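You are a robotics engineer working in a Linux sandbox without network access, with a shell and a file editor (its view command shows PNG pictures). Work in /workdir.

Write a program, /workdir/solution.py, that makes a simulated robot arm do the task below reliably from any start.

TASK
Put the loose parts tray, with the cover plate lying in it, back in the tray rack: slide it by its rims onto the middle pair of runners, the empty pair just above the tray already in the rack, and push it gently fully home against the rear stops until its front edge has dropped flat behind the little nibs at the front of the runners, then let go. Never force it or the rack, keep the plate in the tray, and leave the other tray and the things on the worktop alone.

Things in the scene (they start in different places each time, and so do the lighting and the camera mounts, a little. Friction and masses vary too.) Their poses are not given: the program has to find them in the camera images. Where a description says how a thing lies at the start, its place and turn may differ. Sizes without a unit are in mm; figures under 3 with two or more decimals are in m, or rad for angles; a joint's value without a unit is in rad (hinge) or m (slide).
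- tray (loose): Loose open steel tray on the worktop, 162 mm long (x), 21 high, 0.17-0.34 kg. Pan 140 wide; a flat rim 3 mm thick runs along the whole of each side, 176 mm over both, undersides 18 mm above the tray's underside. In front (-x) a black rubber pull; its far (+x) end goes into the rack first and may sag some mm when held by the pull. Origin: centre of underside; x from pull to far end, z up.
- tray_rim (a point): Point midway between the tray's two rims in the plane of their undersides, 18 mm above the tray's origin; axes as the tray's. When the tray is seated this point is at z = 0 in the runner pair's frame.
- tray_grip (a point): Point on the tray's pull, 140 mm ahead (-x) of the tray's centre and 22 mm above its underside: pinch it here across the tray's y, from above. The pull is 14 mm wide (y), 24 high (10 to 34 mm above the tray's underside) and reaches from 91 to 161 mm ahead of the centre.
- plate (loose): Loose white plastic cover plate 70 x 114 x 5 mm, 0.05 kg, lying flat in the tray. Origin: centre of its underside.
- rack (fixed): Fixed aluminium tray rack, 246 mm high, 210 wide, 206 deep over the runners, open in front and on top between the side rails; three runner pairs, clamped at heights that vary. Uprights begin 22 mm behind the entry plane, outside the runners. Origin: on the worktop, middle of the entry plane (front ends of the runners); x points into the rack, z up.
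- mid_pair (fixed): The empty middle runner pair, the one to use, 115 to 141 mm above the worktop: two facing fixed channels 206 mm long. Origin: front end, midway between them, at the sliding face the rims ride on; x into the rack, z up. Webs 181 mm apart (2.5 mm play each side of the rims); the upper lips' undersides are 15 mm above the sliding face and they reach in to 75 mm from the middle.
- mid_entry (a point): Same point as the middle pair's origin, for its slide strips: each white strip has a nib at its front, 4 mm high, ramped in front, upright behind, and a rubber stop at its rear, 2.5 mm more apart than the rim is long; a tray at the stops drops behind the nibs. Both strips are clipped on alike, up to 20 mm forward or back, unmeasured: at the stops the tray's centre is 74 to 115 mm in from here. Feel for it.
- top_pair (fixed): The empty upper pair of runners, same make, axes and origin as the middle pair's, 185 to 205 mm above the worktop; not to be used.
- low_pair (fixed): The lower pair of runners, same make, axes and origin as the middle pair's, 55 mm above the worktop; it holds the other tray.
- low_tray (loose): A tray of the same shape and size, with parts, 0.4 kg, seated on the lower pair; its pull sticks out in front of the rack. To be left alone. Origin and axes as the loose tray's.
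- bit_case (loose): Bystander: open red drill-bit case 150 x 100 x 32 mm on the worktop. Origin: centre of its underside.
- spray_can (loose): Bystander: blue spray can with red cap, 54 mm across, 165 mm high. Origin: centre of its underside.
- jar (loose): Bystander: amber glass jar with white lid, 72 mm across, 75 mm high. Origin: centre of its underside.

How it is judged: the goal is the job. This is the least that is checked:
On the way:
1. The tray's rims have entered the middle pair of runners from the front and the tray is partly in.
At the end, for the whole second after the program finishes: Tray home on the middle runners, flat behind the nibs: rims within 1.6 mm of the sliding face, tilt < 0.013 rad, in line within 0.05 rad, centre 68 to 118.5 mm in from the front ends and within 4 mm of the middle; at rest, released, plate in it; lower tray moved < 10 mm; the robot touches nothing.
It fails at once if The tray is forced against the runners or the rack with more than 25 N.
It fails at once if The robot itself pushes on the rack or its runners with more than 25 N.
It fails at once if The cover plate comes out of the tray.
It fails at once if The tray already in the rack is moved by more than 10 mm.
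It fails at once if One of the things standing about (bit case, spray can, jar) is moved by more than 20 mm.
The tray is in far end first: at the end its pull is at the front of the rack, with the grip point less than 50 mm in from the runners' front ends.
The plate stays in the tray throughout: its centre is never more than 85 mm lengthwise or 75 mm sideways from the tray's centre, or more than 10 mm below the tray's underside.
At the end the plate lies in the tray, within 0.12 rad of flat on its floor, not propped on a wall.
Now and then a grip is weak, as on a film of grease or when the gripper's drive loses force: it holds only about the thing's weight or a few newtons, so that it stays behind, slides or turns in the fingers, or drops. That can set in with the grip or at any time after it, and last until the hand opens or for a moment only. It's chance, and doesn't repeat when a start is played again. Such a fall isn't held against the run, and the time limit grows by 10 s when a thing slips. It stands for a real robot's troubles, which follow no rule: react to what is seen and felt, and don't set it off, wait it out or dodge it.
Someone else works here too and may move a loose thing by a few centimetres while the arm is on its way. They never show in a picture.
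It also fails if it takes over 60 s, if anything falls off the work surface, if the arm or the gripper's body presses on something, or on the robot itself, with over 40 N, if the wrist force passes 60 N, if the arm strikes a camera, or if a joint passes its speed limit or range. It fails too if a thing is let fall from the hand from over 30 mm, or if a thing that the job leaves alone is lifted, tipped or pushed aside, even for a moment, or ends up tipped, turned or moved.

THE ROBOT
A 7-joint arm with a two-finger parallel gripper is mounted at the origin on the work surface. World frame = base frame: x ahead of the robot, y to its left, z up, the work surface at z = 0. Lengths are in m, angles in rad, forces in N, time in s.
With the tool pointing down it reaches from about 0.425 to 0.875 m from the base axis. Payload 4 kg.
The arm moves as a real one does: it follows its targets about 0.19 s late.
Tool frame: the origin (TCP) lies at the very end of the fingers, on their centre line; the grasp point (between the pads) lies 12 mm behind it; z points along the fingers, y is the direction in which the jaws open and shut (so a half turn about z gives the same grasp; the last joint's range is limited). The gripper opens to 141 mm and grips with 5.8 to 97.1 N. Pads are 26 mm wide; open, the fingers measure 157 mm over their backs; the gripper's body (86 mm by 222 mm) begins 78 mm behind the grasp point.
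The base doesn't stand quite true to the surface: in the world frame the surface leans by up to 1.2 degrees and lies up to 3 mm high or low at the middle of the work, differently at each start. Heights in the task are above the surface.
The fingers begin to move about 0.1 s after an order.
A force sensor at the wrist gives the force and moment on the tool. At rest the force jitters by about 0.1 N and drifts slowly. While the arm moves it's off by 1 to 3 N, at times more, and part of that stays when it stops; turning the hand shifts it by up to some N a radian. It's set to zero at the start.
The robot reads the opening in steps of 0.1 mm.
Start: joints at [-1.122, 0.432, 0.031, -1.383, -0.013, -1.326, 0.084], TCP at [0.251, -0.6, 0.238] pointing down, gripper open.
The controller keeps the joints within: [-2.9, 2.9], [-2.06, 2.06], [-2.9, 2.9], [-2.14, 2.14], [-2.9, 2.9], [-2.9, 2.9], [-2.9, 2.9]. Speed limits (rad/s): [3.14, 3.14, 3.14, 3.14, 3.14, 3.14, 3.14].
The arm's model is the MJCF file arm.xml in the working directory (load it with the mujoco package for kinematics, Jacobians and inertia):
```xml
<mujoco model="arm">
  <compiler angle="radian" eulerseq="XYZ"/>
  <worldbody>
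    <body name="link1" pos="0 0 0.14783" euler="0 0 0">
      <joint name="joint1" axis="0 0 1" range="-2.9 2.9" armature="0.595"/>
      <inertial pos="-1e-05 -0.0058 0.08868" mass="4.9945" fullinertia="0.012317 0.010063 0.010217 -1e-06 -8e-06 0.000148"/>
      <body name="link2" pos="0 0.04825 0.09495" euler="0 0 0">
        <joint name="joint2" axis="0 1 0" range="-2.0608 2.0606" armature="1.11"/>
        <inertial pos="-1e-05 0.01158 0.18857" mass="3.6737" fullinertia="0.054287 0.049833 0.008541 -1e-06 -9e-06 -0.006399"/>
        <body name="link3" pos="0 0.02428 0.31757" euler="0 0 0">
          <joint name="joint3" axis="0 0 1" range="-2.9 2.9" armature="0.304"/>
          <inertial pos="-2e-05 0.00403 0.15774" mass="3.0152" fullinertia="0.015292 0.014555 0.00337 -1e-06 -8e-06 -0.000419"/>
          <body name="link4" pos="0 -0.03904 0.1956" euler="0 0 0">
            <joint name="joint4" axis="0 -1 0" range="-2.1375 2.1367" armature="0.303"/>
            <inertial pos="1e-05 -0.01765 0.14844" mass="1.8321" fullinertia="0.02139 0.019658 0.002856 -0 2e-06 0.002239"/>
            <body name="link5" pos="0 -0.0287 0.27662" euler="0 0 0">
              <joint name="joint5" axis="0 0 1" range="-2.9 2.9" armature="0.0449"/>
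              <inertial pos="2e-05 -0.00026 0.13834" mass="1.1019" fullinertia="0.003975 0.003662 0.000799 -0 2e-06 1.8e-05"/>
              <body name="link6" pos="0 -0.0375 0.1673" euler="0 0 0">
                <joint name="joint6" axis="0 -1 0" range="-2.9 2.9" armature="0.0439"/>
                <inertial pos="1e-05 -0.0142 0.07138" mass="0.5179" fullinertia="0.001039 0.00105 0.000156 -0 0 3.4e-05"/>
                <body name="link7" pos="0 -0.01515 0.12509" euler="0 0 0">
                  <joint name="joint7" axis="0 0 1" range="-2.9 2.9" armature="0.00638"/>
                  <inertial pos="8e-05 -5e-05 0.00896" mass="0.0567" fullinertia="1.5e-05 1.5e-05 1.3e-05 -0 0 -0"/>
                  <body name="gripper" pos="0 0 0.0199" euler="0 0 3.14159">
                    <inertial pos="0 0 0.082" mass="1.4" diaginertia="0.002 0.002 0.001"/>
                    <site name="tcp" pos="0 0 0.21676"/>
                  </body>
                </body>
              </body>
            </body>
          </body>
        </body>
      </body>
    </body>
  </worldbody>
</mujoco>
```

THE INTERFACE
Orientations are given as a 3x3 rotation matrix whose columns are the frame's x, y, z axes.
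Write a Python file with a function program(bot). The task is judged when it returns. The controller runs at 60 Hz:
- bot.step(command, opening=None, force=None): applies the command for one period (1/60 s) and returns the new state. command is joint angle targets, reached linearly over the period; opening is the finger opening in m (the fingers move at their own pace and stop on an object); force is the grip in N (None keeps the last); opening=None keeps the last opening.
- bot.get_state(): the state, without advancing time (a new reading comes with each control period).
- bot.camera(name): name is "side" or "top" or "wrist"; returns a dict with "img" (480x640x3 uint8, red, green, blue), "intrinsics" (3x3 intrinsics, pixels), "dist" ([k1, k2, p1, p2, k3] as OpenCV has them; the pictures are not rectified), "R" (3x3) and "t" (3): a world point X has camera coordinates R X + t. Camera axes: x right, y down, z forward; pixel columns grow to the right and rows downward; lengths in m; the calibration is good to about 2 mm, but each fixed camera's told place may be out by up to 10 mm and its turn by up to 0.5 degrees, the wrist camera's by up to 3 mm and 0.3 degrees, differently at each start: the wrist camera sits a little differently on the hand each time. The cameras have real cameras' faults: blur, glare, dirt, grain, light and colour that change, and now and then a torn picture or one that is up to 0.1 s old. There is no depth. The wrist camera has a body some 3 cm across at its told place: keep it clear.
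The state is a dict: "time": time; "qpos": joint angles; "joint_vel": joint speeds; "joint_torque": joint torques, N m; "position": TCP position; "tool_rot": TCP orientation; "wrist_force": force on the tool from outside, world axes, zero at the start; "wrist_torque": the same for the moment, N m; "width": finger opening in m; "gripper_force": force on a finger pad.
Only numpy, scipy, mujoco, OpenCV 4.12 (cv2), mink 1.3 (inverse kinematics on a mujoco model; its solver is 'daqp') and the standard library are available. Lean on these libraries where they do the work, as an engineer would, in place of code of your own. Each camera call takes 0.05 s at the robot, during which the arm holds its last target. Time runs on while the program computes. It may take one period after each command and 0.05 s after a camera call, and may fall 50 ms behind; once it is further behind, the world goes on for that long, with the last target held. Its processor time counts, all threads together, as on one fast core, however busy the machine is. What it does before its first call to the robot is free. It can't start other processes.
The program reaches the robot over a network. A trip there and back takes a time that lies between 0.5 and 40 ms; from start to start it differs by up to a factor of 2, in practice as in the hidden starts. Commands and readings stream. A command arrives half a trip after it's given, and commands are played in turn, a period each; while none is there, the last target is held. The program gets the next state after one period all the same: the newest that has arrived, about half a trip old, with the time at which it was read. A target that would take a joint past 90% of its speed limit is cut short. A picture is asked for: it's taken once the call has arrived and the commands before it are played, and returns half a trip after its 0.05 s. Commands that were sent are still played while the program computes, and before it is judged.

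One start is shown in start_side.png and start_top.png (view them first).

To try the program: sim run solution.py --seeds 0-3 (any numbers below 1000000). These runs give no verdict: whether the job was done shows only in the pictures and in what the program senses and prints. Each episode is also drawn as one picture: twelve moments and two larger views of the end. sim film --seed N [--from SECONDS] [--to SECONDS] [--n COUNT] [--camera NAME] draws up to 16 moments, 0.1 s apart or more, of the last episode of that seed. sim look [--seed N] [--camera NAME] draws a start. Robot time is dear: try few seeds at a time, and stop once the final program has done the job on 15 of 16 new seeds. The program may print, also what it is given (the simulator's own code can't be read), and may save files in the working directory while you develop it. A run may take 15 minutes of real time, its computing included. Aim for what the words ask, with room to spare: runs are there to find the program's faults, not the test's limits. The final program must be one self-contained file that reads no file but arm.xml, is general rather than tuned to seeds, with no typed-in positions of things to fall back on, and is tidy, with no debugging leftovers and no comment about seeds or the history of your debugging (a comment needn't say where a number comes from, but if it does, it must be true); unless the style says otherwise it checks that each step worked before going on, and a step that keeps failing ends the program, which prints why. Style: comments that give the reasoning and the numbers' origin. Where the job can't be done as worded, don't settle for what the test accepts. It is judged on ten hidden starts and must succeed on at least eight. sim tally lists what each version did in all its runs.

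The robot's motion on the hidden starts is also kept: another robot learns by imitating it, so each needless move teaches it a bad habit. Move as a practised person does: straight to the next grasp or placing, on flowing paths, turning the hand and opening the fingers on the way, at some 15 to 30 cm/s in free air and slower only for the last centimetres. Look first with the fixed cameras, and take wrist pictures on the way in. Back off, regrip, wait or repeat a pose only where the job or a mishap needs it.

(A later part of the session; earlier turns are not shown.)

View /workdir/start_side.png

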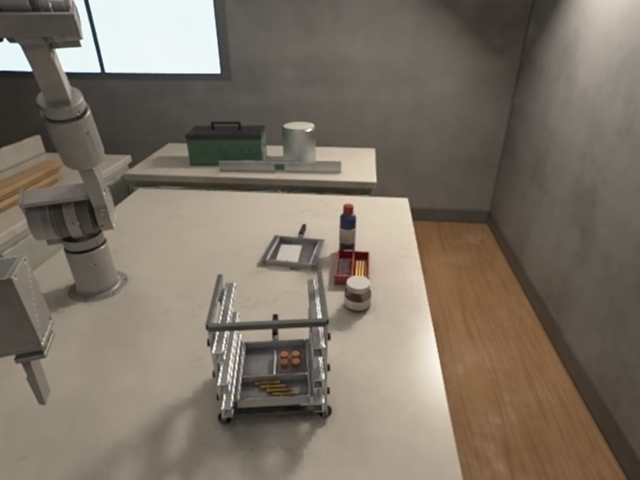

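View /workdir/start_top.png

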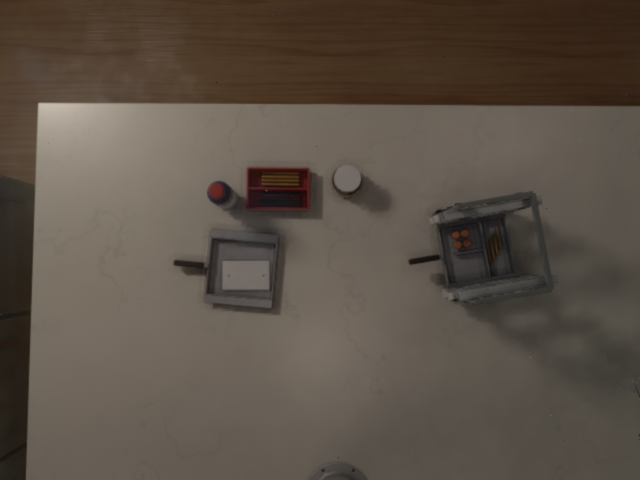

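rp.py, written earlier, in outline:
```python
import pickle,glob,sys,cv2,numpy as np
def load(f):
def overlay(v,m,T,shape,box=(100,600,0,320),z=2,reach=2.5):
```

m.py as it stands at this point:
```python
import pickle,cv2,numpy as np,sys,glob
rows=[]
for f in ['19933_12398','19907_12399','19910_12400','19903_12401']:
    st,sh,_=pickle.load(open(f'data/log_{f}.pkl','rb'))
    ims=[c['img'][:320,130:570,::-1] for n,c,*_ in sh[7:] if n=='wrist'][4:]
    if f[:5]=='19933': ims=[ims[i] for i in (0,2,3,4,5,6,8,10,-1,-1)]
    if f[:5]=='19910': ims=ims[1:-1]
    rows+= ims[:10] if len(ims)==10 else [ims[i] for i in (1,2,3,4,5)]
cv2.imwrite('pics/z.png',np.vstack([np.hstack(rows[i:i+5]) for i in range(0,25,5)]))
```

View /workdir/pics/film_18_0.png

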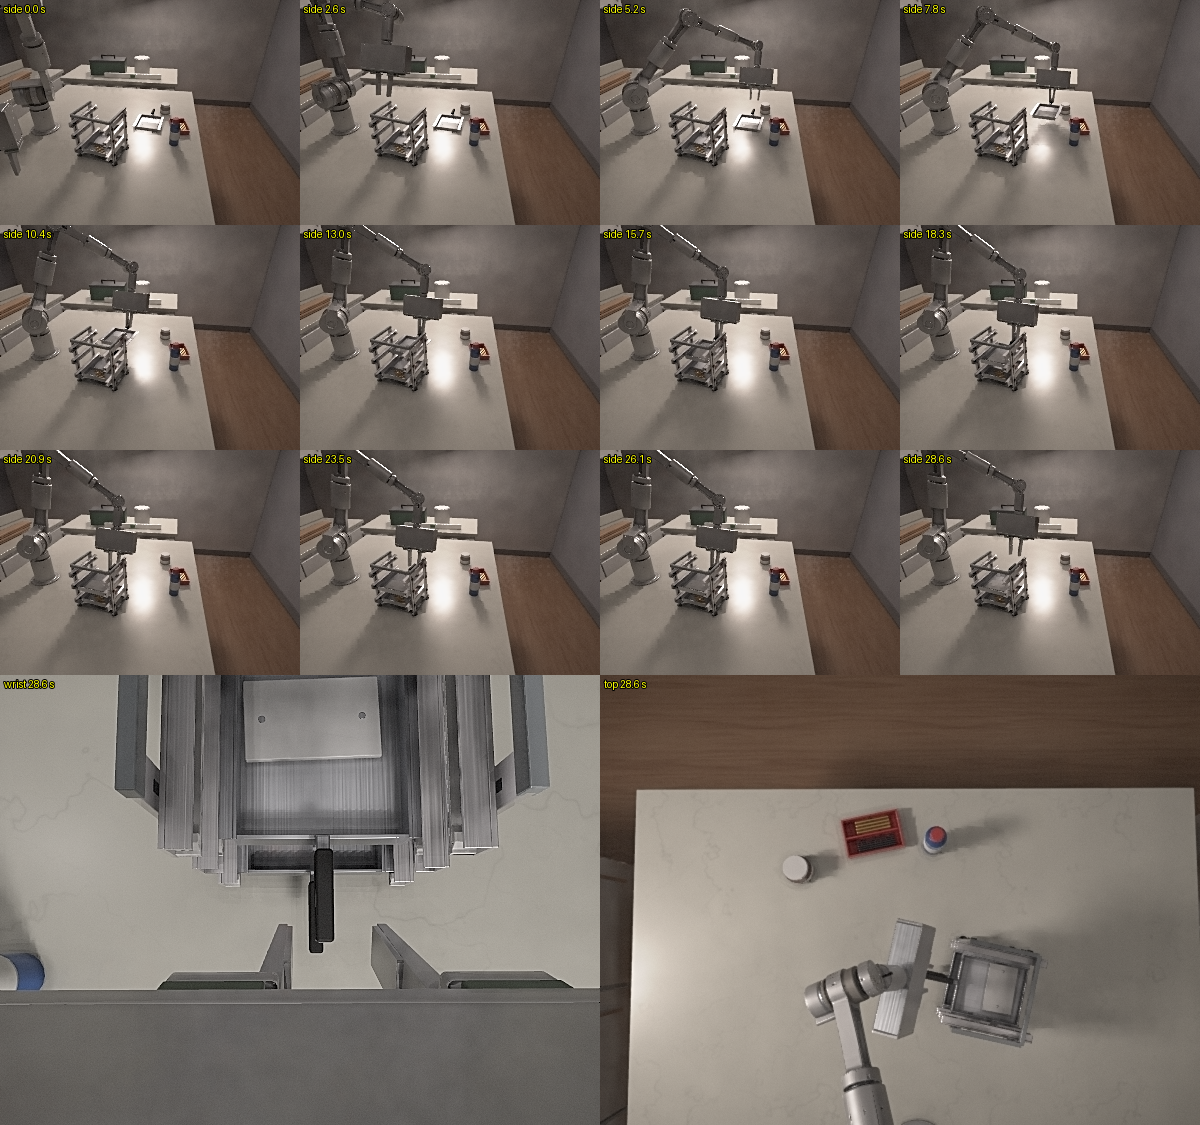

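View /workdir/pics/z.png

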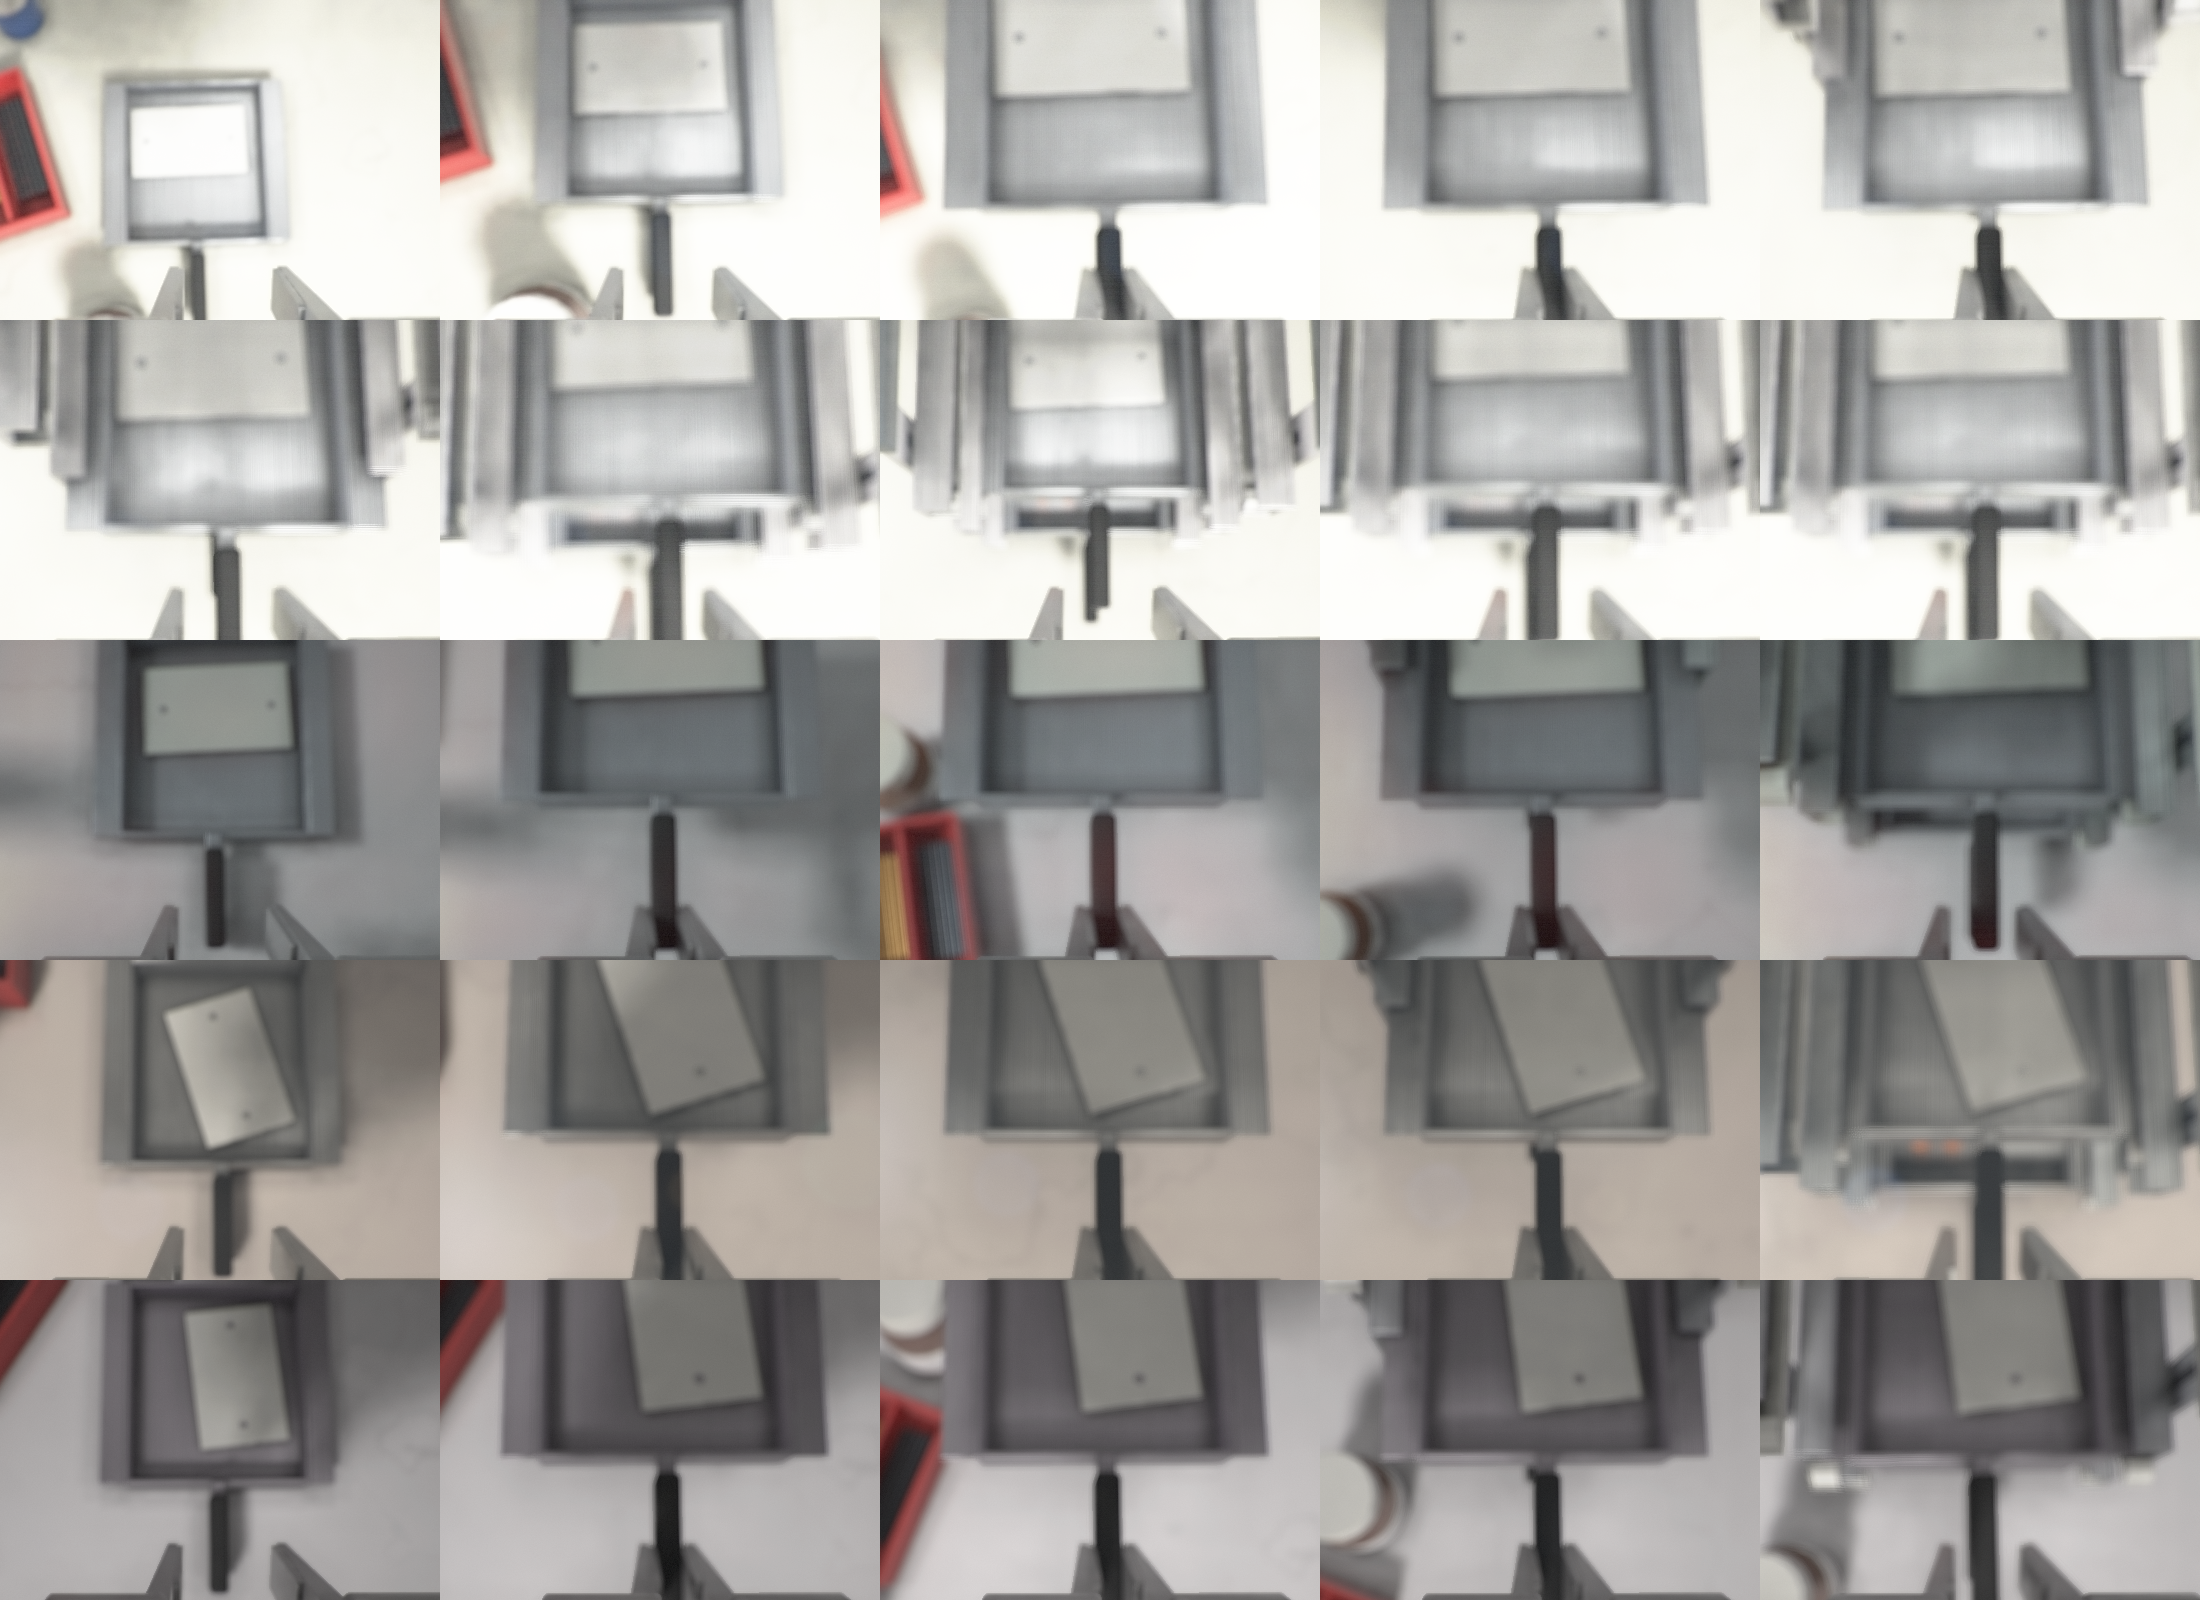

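```bash
cd /workdir; cat > rp.py <<'E'
import pickle,glob,sys,cv2,numpy as np
exec(open('solution.py').read())
np.set_printoptions(linewidth=200,suppress=True,precision=1)
def load(f):
    st,sh,no=pickle.load(open(glob.glob(f'data/log_{f}*')[0],'rb'));V=[];mount=None
    for n,c,a,b,k in sh:
        v=View(n,c);v.a,v.b,v.k=a,b,k
        if n=='wrist':
            T=np.eye(4);T[:3,:3],T[:3,3]=b['tool_rot'],b['position']
            if mount is None: mount=v.told@T@inv(TCP_IN_HAND)
            v.mount=mount;v.hand=inv(v.told)@mount;half=b['width']/2;v.hide(mount,mirrored(-.015, .015, half - .002, half + .012, -.016, .08))
        finish(v.prepare());V.append(v)
    return st,V
def overlay(v,m,T,shape,box=(100,600,0,320),z=2,reach=2.5):
    x0,x1,y0,y1=box;im=v.img[y0:y1,x0:x1,::-1].astype(np.float32);im=np.clip((im-np.percentile(im,.5))/(np.percentile(im,99.5)-np.percentile(im,.5))*255,0,255).astype(np.uint8)
    im=cv2.resize(im,None,fx=z,fy=z,interpolation=cv2.INTER_CUBIC);i=v.unhidden(m,T,shape)
    X,u,n=v.edges(m,T,shape,i);k=lookup(v.free,u[None])[0]>.99;u,n=u[k],n[k];r,c=v.edge_offsets(u,n,m.polar[i][k],reach);w=c**2/(c**2+.04**2)*np.clip(1-(r/reach)**2,0,1)**2
    for a,ww in zip(u,w): cv2.circle(im,tuple(np.round(((a-[x0,y0]+.5)*z-.5)*16).astype(int)),14,(0,int(255*min(1,2*ww)),int(255*min(1,2-2*ww))),-1,cv2.LINE_AA,4)
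    return im
def grid(ims,c):
    ims=ims+[ims[0]*0]*(-len(ims)%c);cv2.imwrite('pics/z.png',np.vstack([np.hstack(ims[i:i+c]) for i in range(0,len(ims),c)]))
E
cat > m.py <<'E'
from rp import *
import rp
OUT=Model(lambda s:TRAY_BOXES,[],[],.002,SHADE[:1])
ims=[]
for f,gx,fx in [('19933',-.125,[3.3,-6.3,-12]),('19907',-.152,[1.6,-3.3,-13.1]),('19910',-.143,[4.5,3.6,-5]),('19903',-.143,[1.8,-4.4,-12.9]),('18736',-.141,[1,0,-12])]:
    st,V=load(f);H=[v for v in V if v.name=='wrist' and v.b['width']<.02][:2];print(f)
    for v in H:
        v.told=v.mount;v.fix=np.r_[0,0,0,fx]*MM;h0=inv(nudge(v.fix)@v.mount)@v.mount@inv(grip_pose(gx));pv=inv(h0)[:3,3]
        sc,T0=finish(search([v],TRAY,h0,TRAY.shape,[span(.008,.001),span(.008,.001)],np.arange(-.01,.04,.01),1,pv));print('  s',coords(inv(T0))*1e3)
        for M,sp in ((TRAY,.03),(OUT,.03),(OUT,.1)):
            T,_,fo=finish(fit([v],M,T0,M.shape,[.003,.002,.005,.003,sp,.008],(6,5,4,4,3,3,3,2.5,2.5,2.5),pv));print('   ',round(fo,2),coords(inv(T))*1e3,moved(grip_pose()@T,[HALF,0,0])*1e3,moved(grip_pose()@T,[-HALF,0,0])*1e3)
        ims.append(overlay(v,TRAY,T,TRAY.shape,(170,540,0,280),1.4))
st,V=load('19907');R=pose(.5696,-.1689,.121-.1178,-1.5472,.0041,-.0189);W=[v for v in V if v.name=='wrist'][5:7]
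for v,c in zip(W,([-311.9,-140.9,-2.1,226.4],[-321.7,-143,.8,229])):
    v.fix=np.r_[0,0,0,1.6,-3.3,-13.1]*MM;ims.append(overlay(v,TRAY,R@pose(*np.array(c)*MM),TRAY.shape,(170,540,30,310),1.4))
grid(ims,4)
E
OPENBLAS_NUM_THREADS=1 python m.py
```

View /workdir/pics/z.png

```text
19933
  s [-126.1    0.9   30.9   10.8 -307.5    5.6]
    0.47 [-125.3    2.    33.3   -4.4 -282.8    6.3] [64.2 -1.6 -3.8] [-97.7  -2.1  -8.9]
    0.49 [-125.2    1.9   32.5   -6.1 -292.7    6.4] [63.9 -1.2 -5. ] [-98.1  -1.9  -8.5]
    0.49 [-125.2    1.9   32.5   -6.  -292.2    6.4] [63.9 -1.2 -5. ] [-98.1  -1.9  -8.5]
  s [-126.1    0.9   29.9   10.8 -307.5    5.6]
    0.53 [-125.3    1.9   30.9   -4.4 -295.     7.3] [63.9 -1.7 -3.9] [-98.1  -2.1  -7.1]
    0.55 [-125.1    2.    31.3   -5.7 -289.7    8.2] [63.8 -1.5 -3.3] [-98.2  -2.1  -7.2]
    0.55 [-125.1    2.    31.4   -5.7 -289.2    8.1] [63.8 -1.5 -3.2] [-98.1  -2.1  -7.3]
19907
  s [-152.4    0.3   27.9   12.6 -305.8    2.4]
    0.25 [-151.6   -1.1   22.7   17.5 -335.6    2.5] [89.  -3.2 -4.7] [-72.9  -0.2  -1.2]
    0.31 [-151.9   -2.3   22.5   11.9 -358.7    6.9] [88.6 -1.2 -9.8] [-73.2   1.1  -2.6]
    0.32 [-151.9   -2.3   21.    11.9 -370.8    7.1] [ 88.3  -1.2 -11.2] [-73.4   1.2  -2. ]
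  s [-152.4    0.3   28.9   12.6 -305.8    2.4]
    0.34 [-151.2   -1.    23.    16.1 -330.1    2.9] [88.8 -3.  -3.7] [-73.1  -0.2  -1.1]
    0.42 [-151.7   -2.2   23.6   11.4 -351.7    4.7] [88.6 -0.9 -9.3] [-73.2   1.2  -3.2]
    0.42 [-151.6   -2.3   22.3   10.9 -361.7    4.7] [ 88.3  -0.7 -10.4] [-73.5   1.3  -2.7]
19910
  s [-143.    -0.8   29.     6.  -308.7   -4.2]
    0.55 [-141.8   -0.3   26.9    6.1 -315.2   -4. ] [79.7 -0.7 -4.2] [-82.3   0.1  -4. ]
    0.56 [-141.7   -0.4   26.     7.1 -324.4   -4.4] [79.4 -0.7 -5.2] [-82.6   0.2  -3.6]
    0.56 [-141.7   -0.4   25.9    7.1 -325.2   -4.4] [79.4 -0.7 -5.3] [-82.6   0.2  -3.6]
  s [-143.    -0.8   24.     6.  -348.7   -4.4]
    0.5 [-142.1   -0.6   24.3    7.6 -339.9   -3.6] [79.4 -0.7 -7. ] [-82.5   0.3  -2.8]
    0.55 [-141.9   -0.6   24.3    7.4 -337.    -3.8] [79.2 -0.7 -6.4] [-82.7   0.3  -2.7]
    0.55 [-141.8   -0.5   24.4    7.4 -336.2   -3.9] [79.3 -0.7 -6.3] [-82.7   0.3  -2.8]
19903
  s [-142.4    0.5   29.9   12.1 -306.     3.5]
    0.58 [-140.9    0.4   27.     7.1 -314.4    5. ] [78.9 -2.5 -4. ] [-83.1  -1.1  -4. ]
    0.66 [-140.7    0.6   26.3    6.4 -319.2    3.9] [78.6 -2.4 -4.4] [-83.4  -1.2  -3.6]
    0.66 [-140.7    0.6   26.2    6.5 -319.6    3.9] [78.6 -2.4 -4.4] [-83.4  -1.2  -3.5]
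  s [-142.4    0.5   28.9   12.1 -306.     3.5]
    0.56 [-141.2   -0.1   25.     8.5 -325.9    2. ] [78.9 -2.  -4.6] [-83.1  -0.5  -2.7]
    0.57 [-141.     0.3   25.     9.7 -331.4    3.8] [78.5 -2.9 -5.8] [-83.4  -1.1  -3.1]
    0.57 [-141.     0.3   24.9    9.8 -332.5    3.9] [78.5 -2.9 -6. ] [-83.4  -1.1  -3. ]
18736
  s [-139.6   -0.3   25.    12.4 -345.2   -1.5]
    0.52 [-139.3    0.3   27.5    7.  -307.4    2.1] [77.4 -2.1 -3. ] [-84.6  -0.8  -4.1]
    0.54 [-139.3    0.3   26.9    3.9 -316.7    2. ] [77.2 -1.3 -4.4] [-84.8  -0.6  -4. ]
    0.54 [-139.3    0.3   27.     3.9 -315.5    2. ] [77.2 -1.3 -4.3] [-84.8  -0.6  -4.1]
  s [-139.6   -0.3   24.    12.4 -345.2   -1.5]
    0.58 [-139.2    0.5   26.3    6.1 -309.7    1.7] [77.3 -2.  -2.4] [-84.7  -1.   -3.1]
    0.57 [-138.6    0.7   25.6    5.4 -308.5   -0.5] [76.7 -1.9 -1.4] [-85.3  -1.   -2.3]
    0.57 [-138.6    0.8   25.8    5.2 -306.6   -0.6] [76.8 -1.9 -1.2] [-85.2  -1.   -2.4]
```

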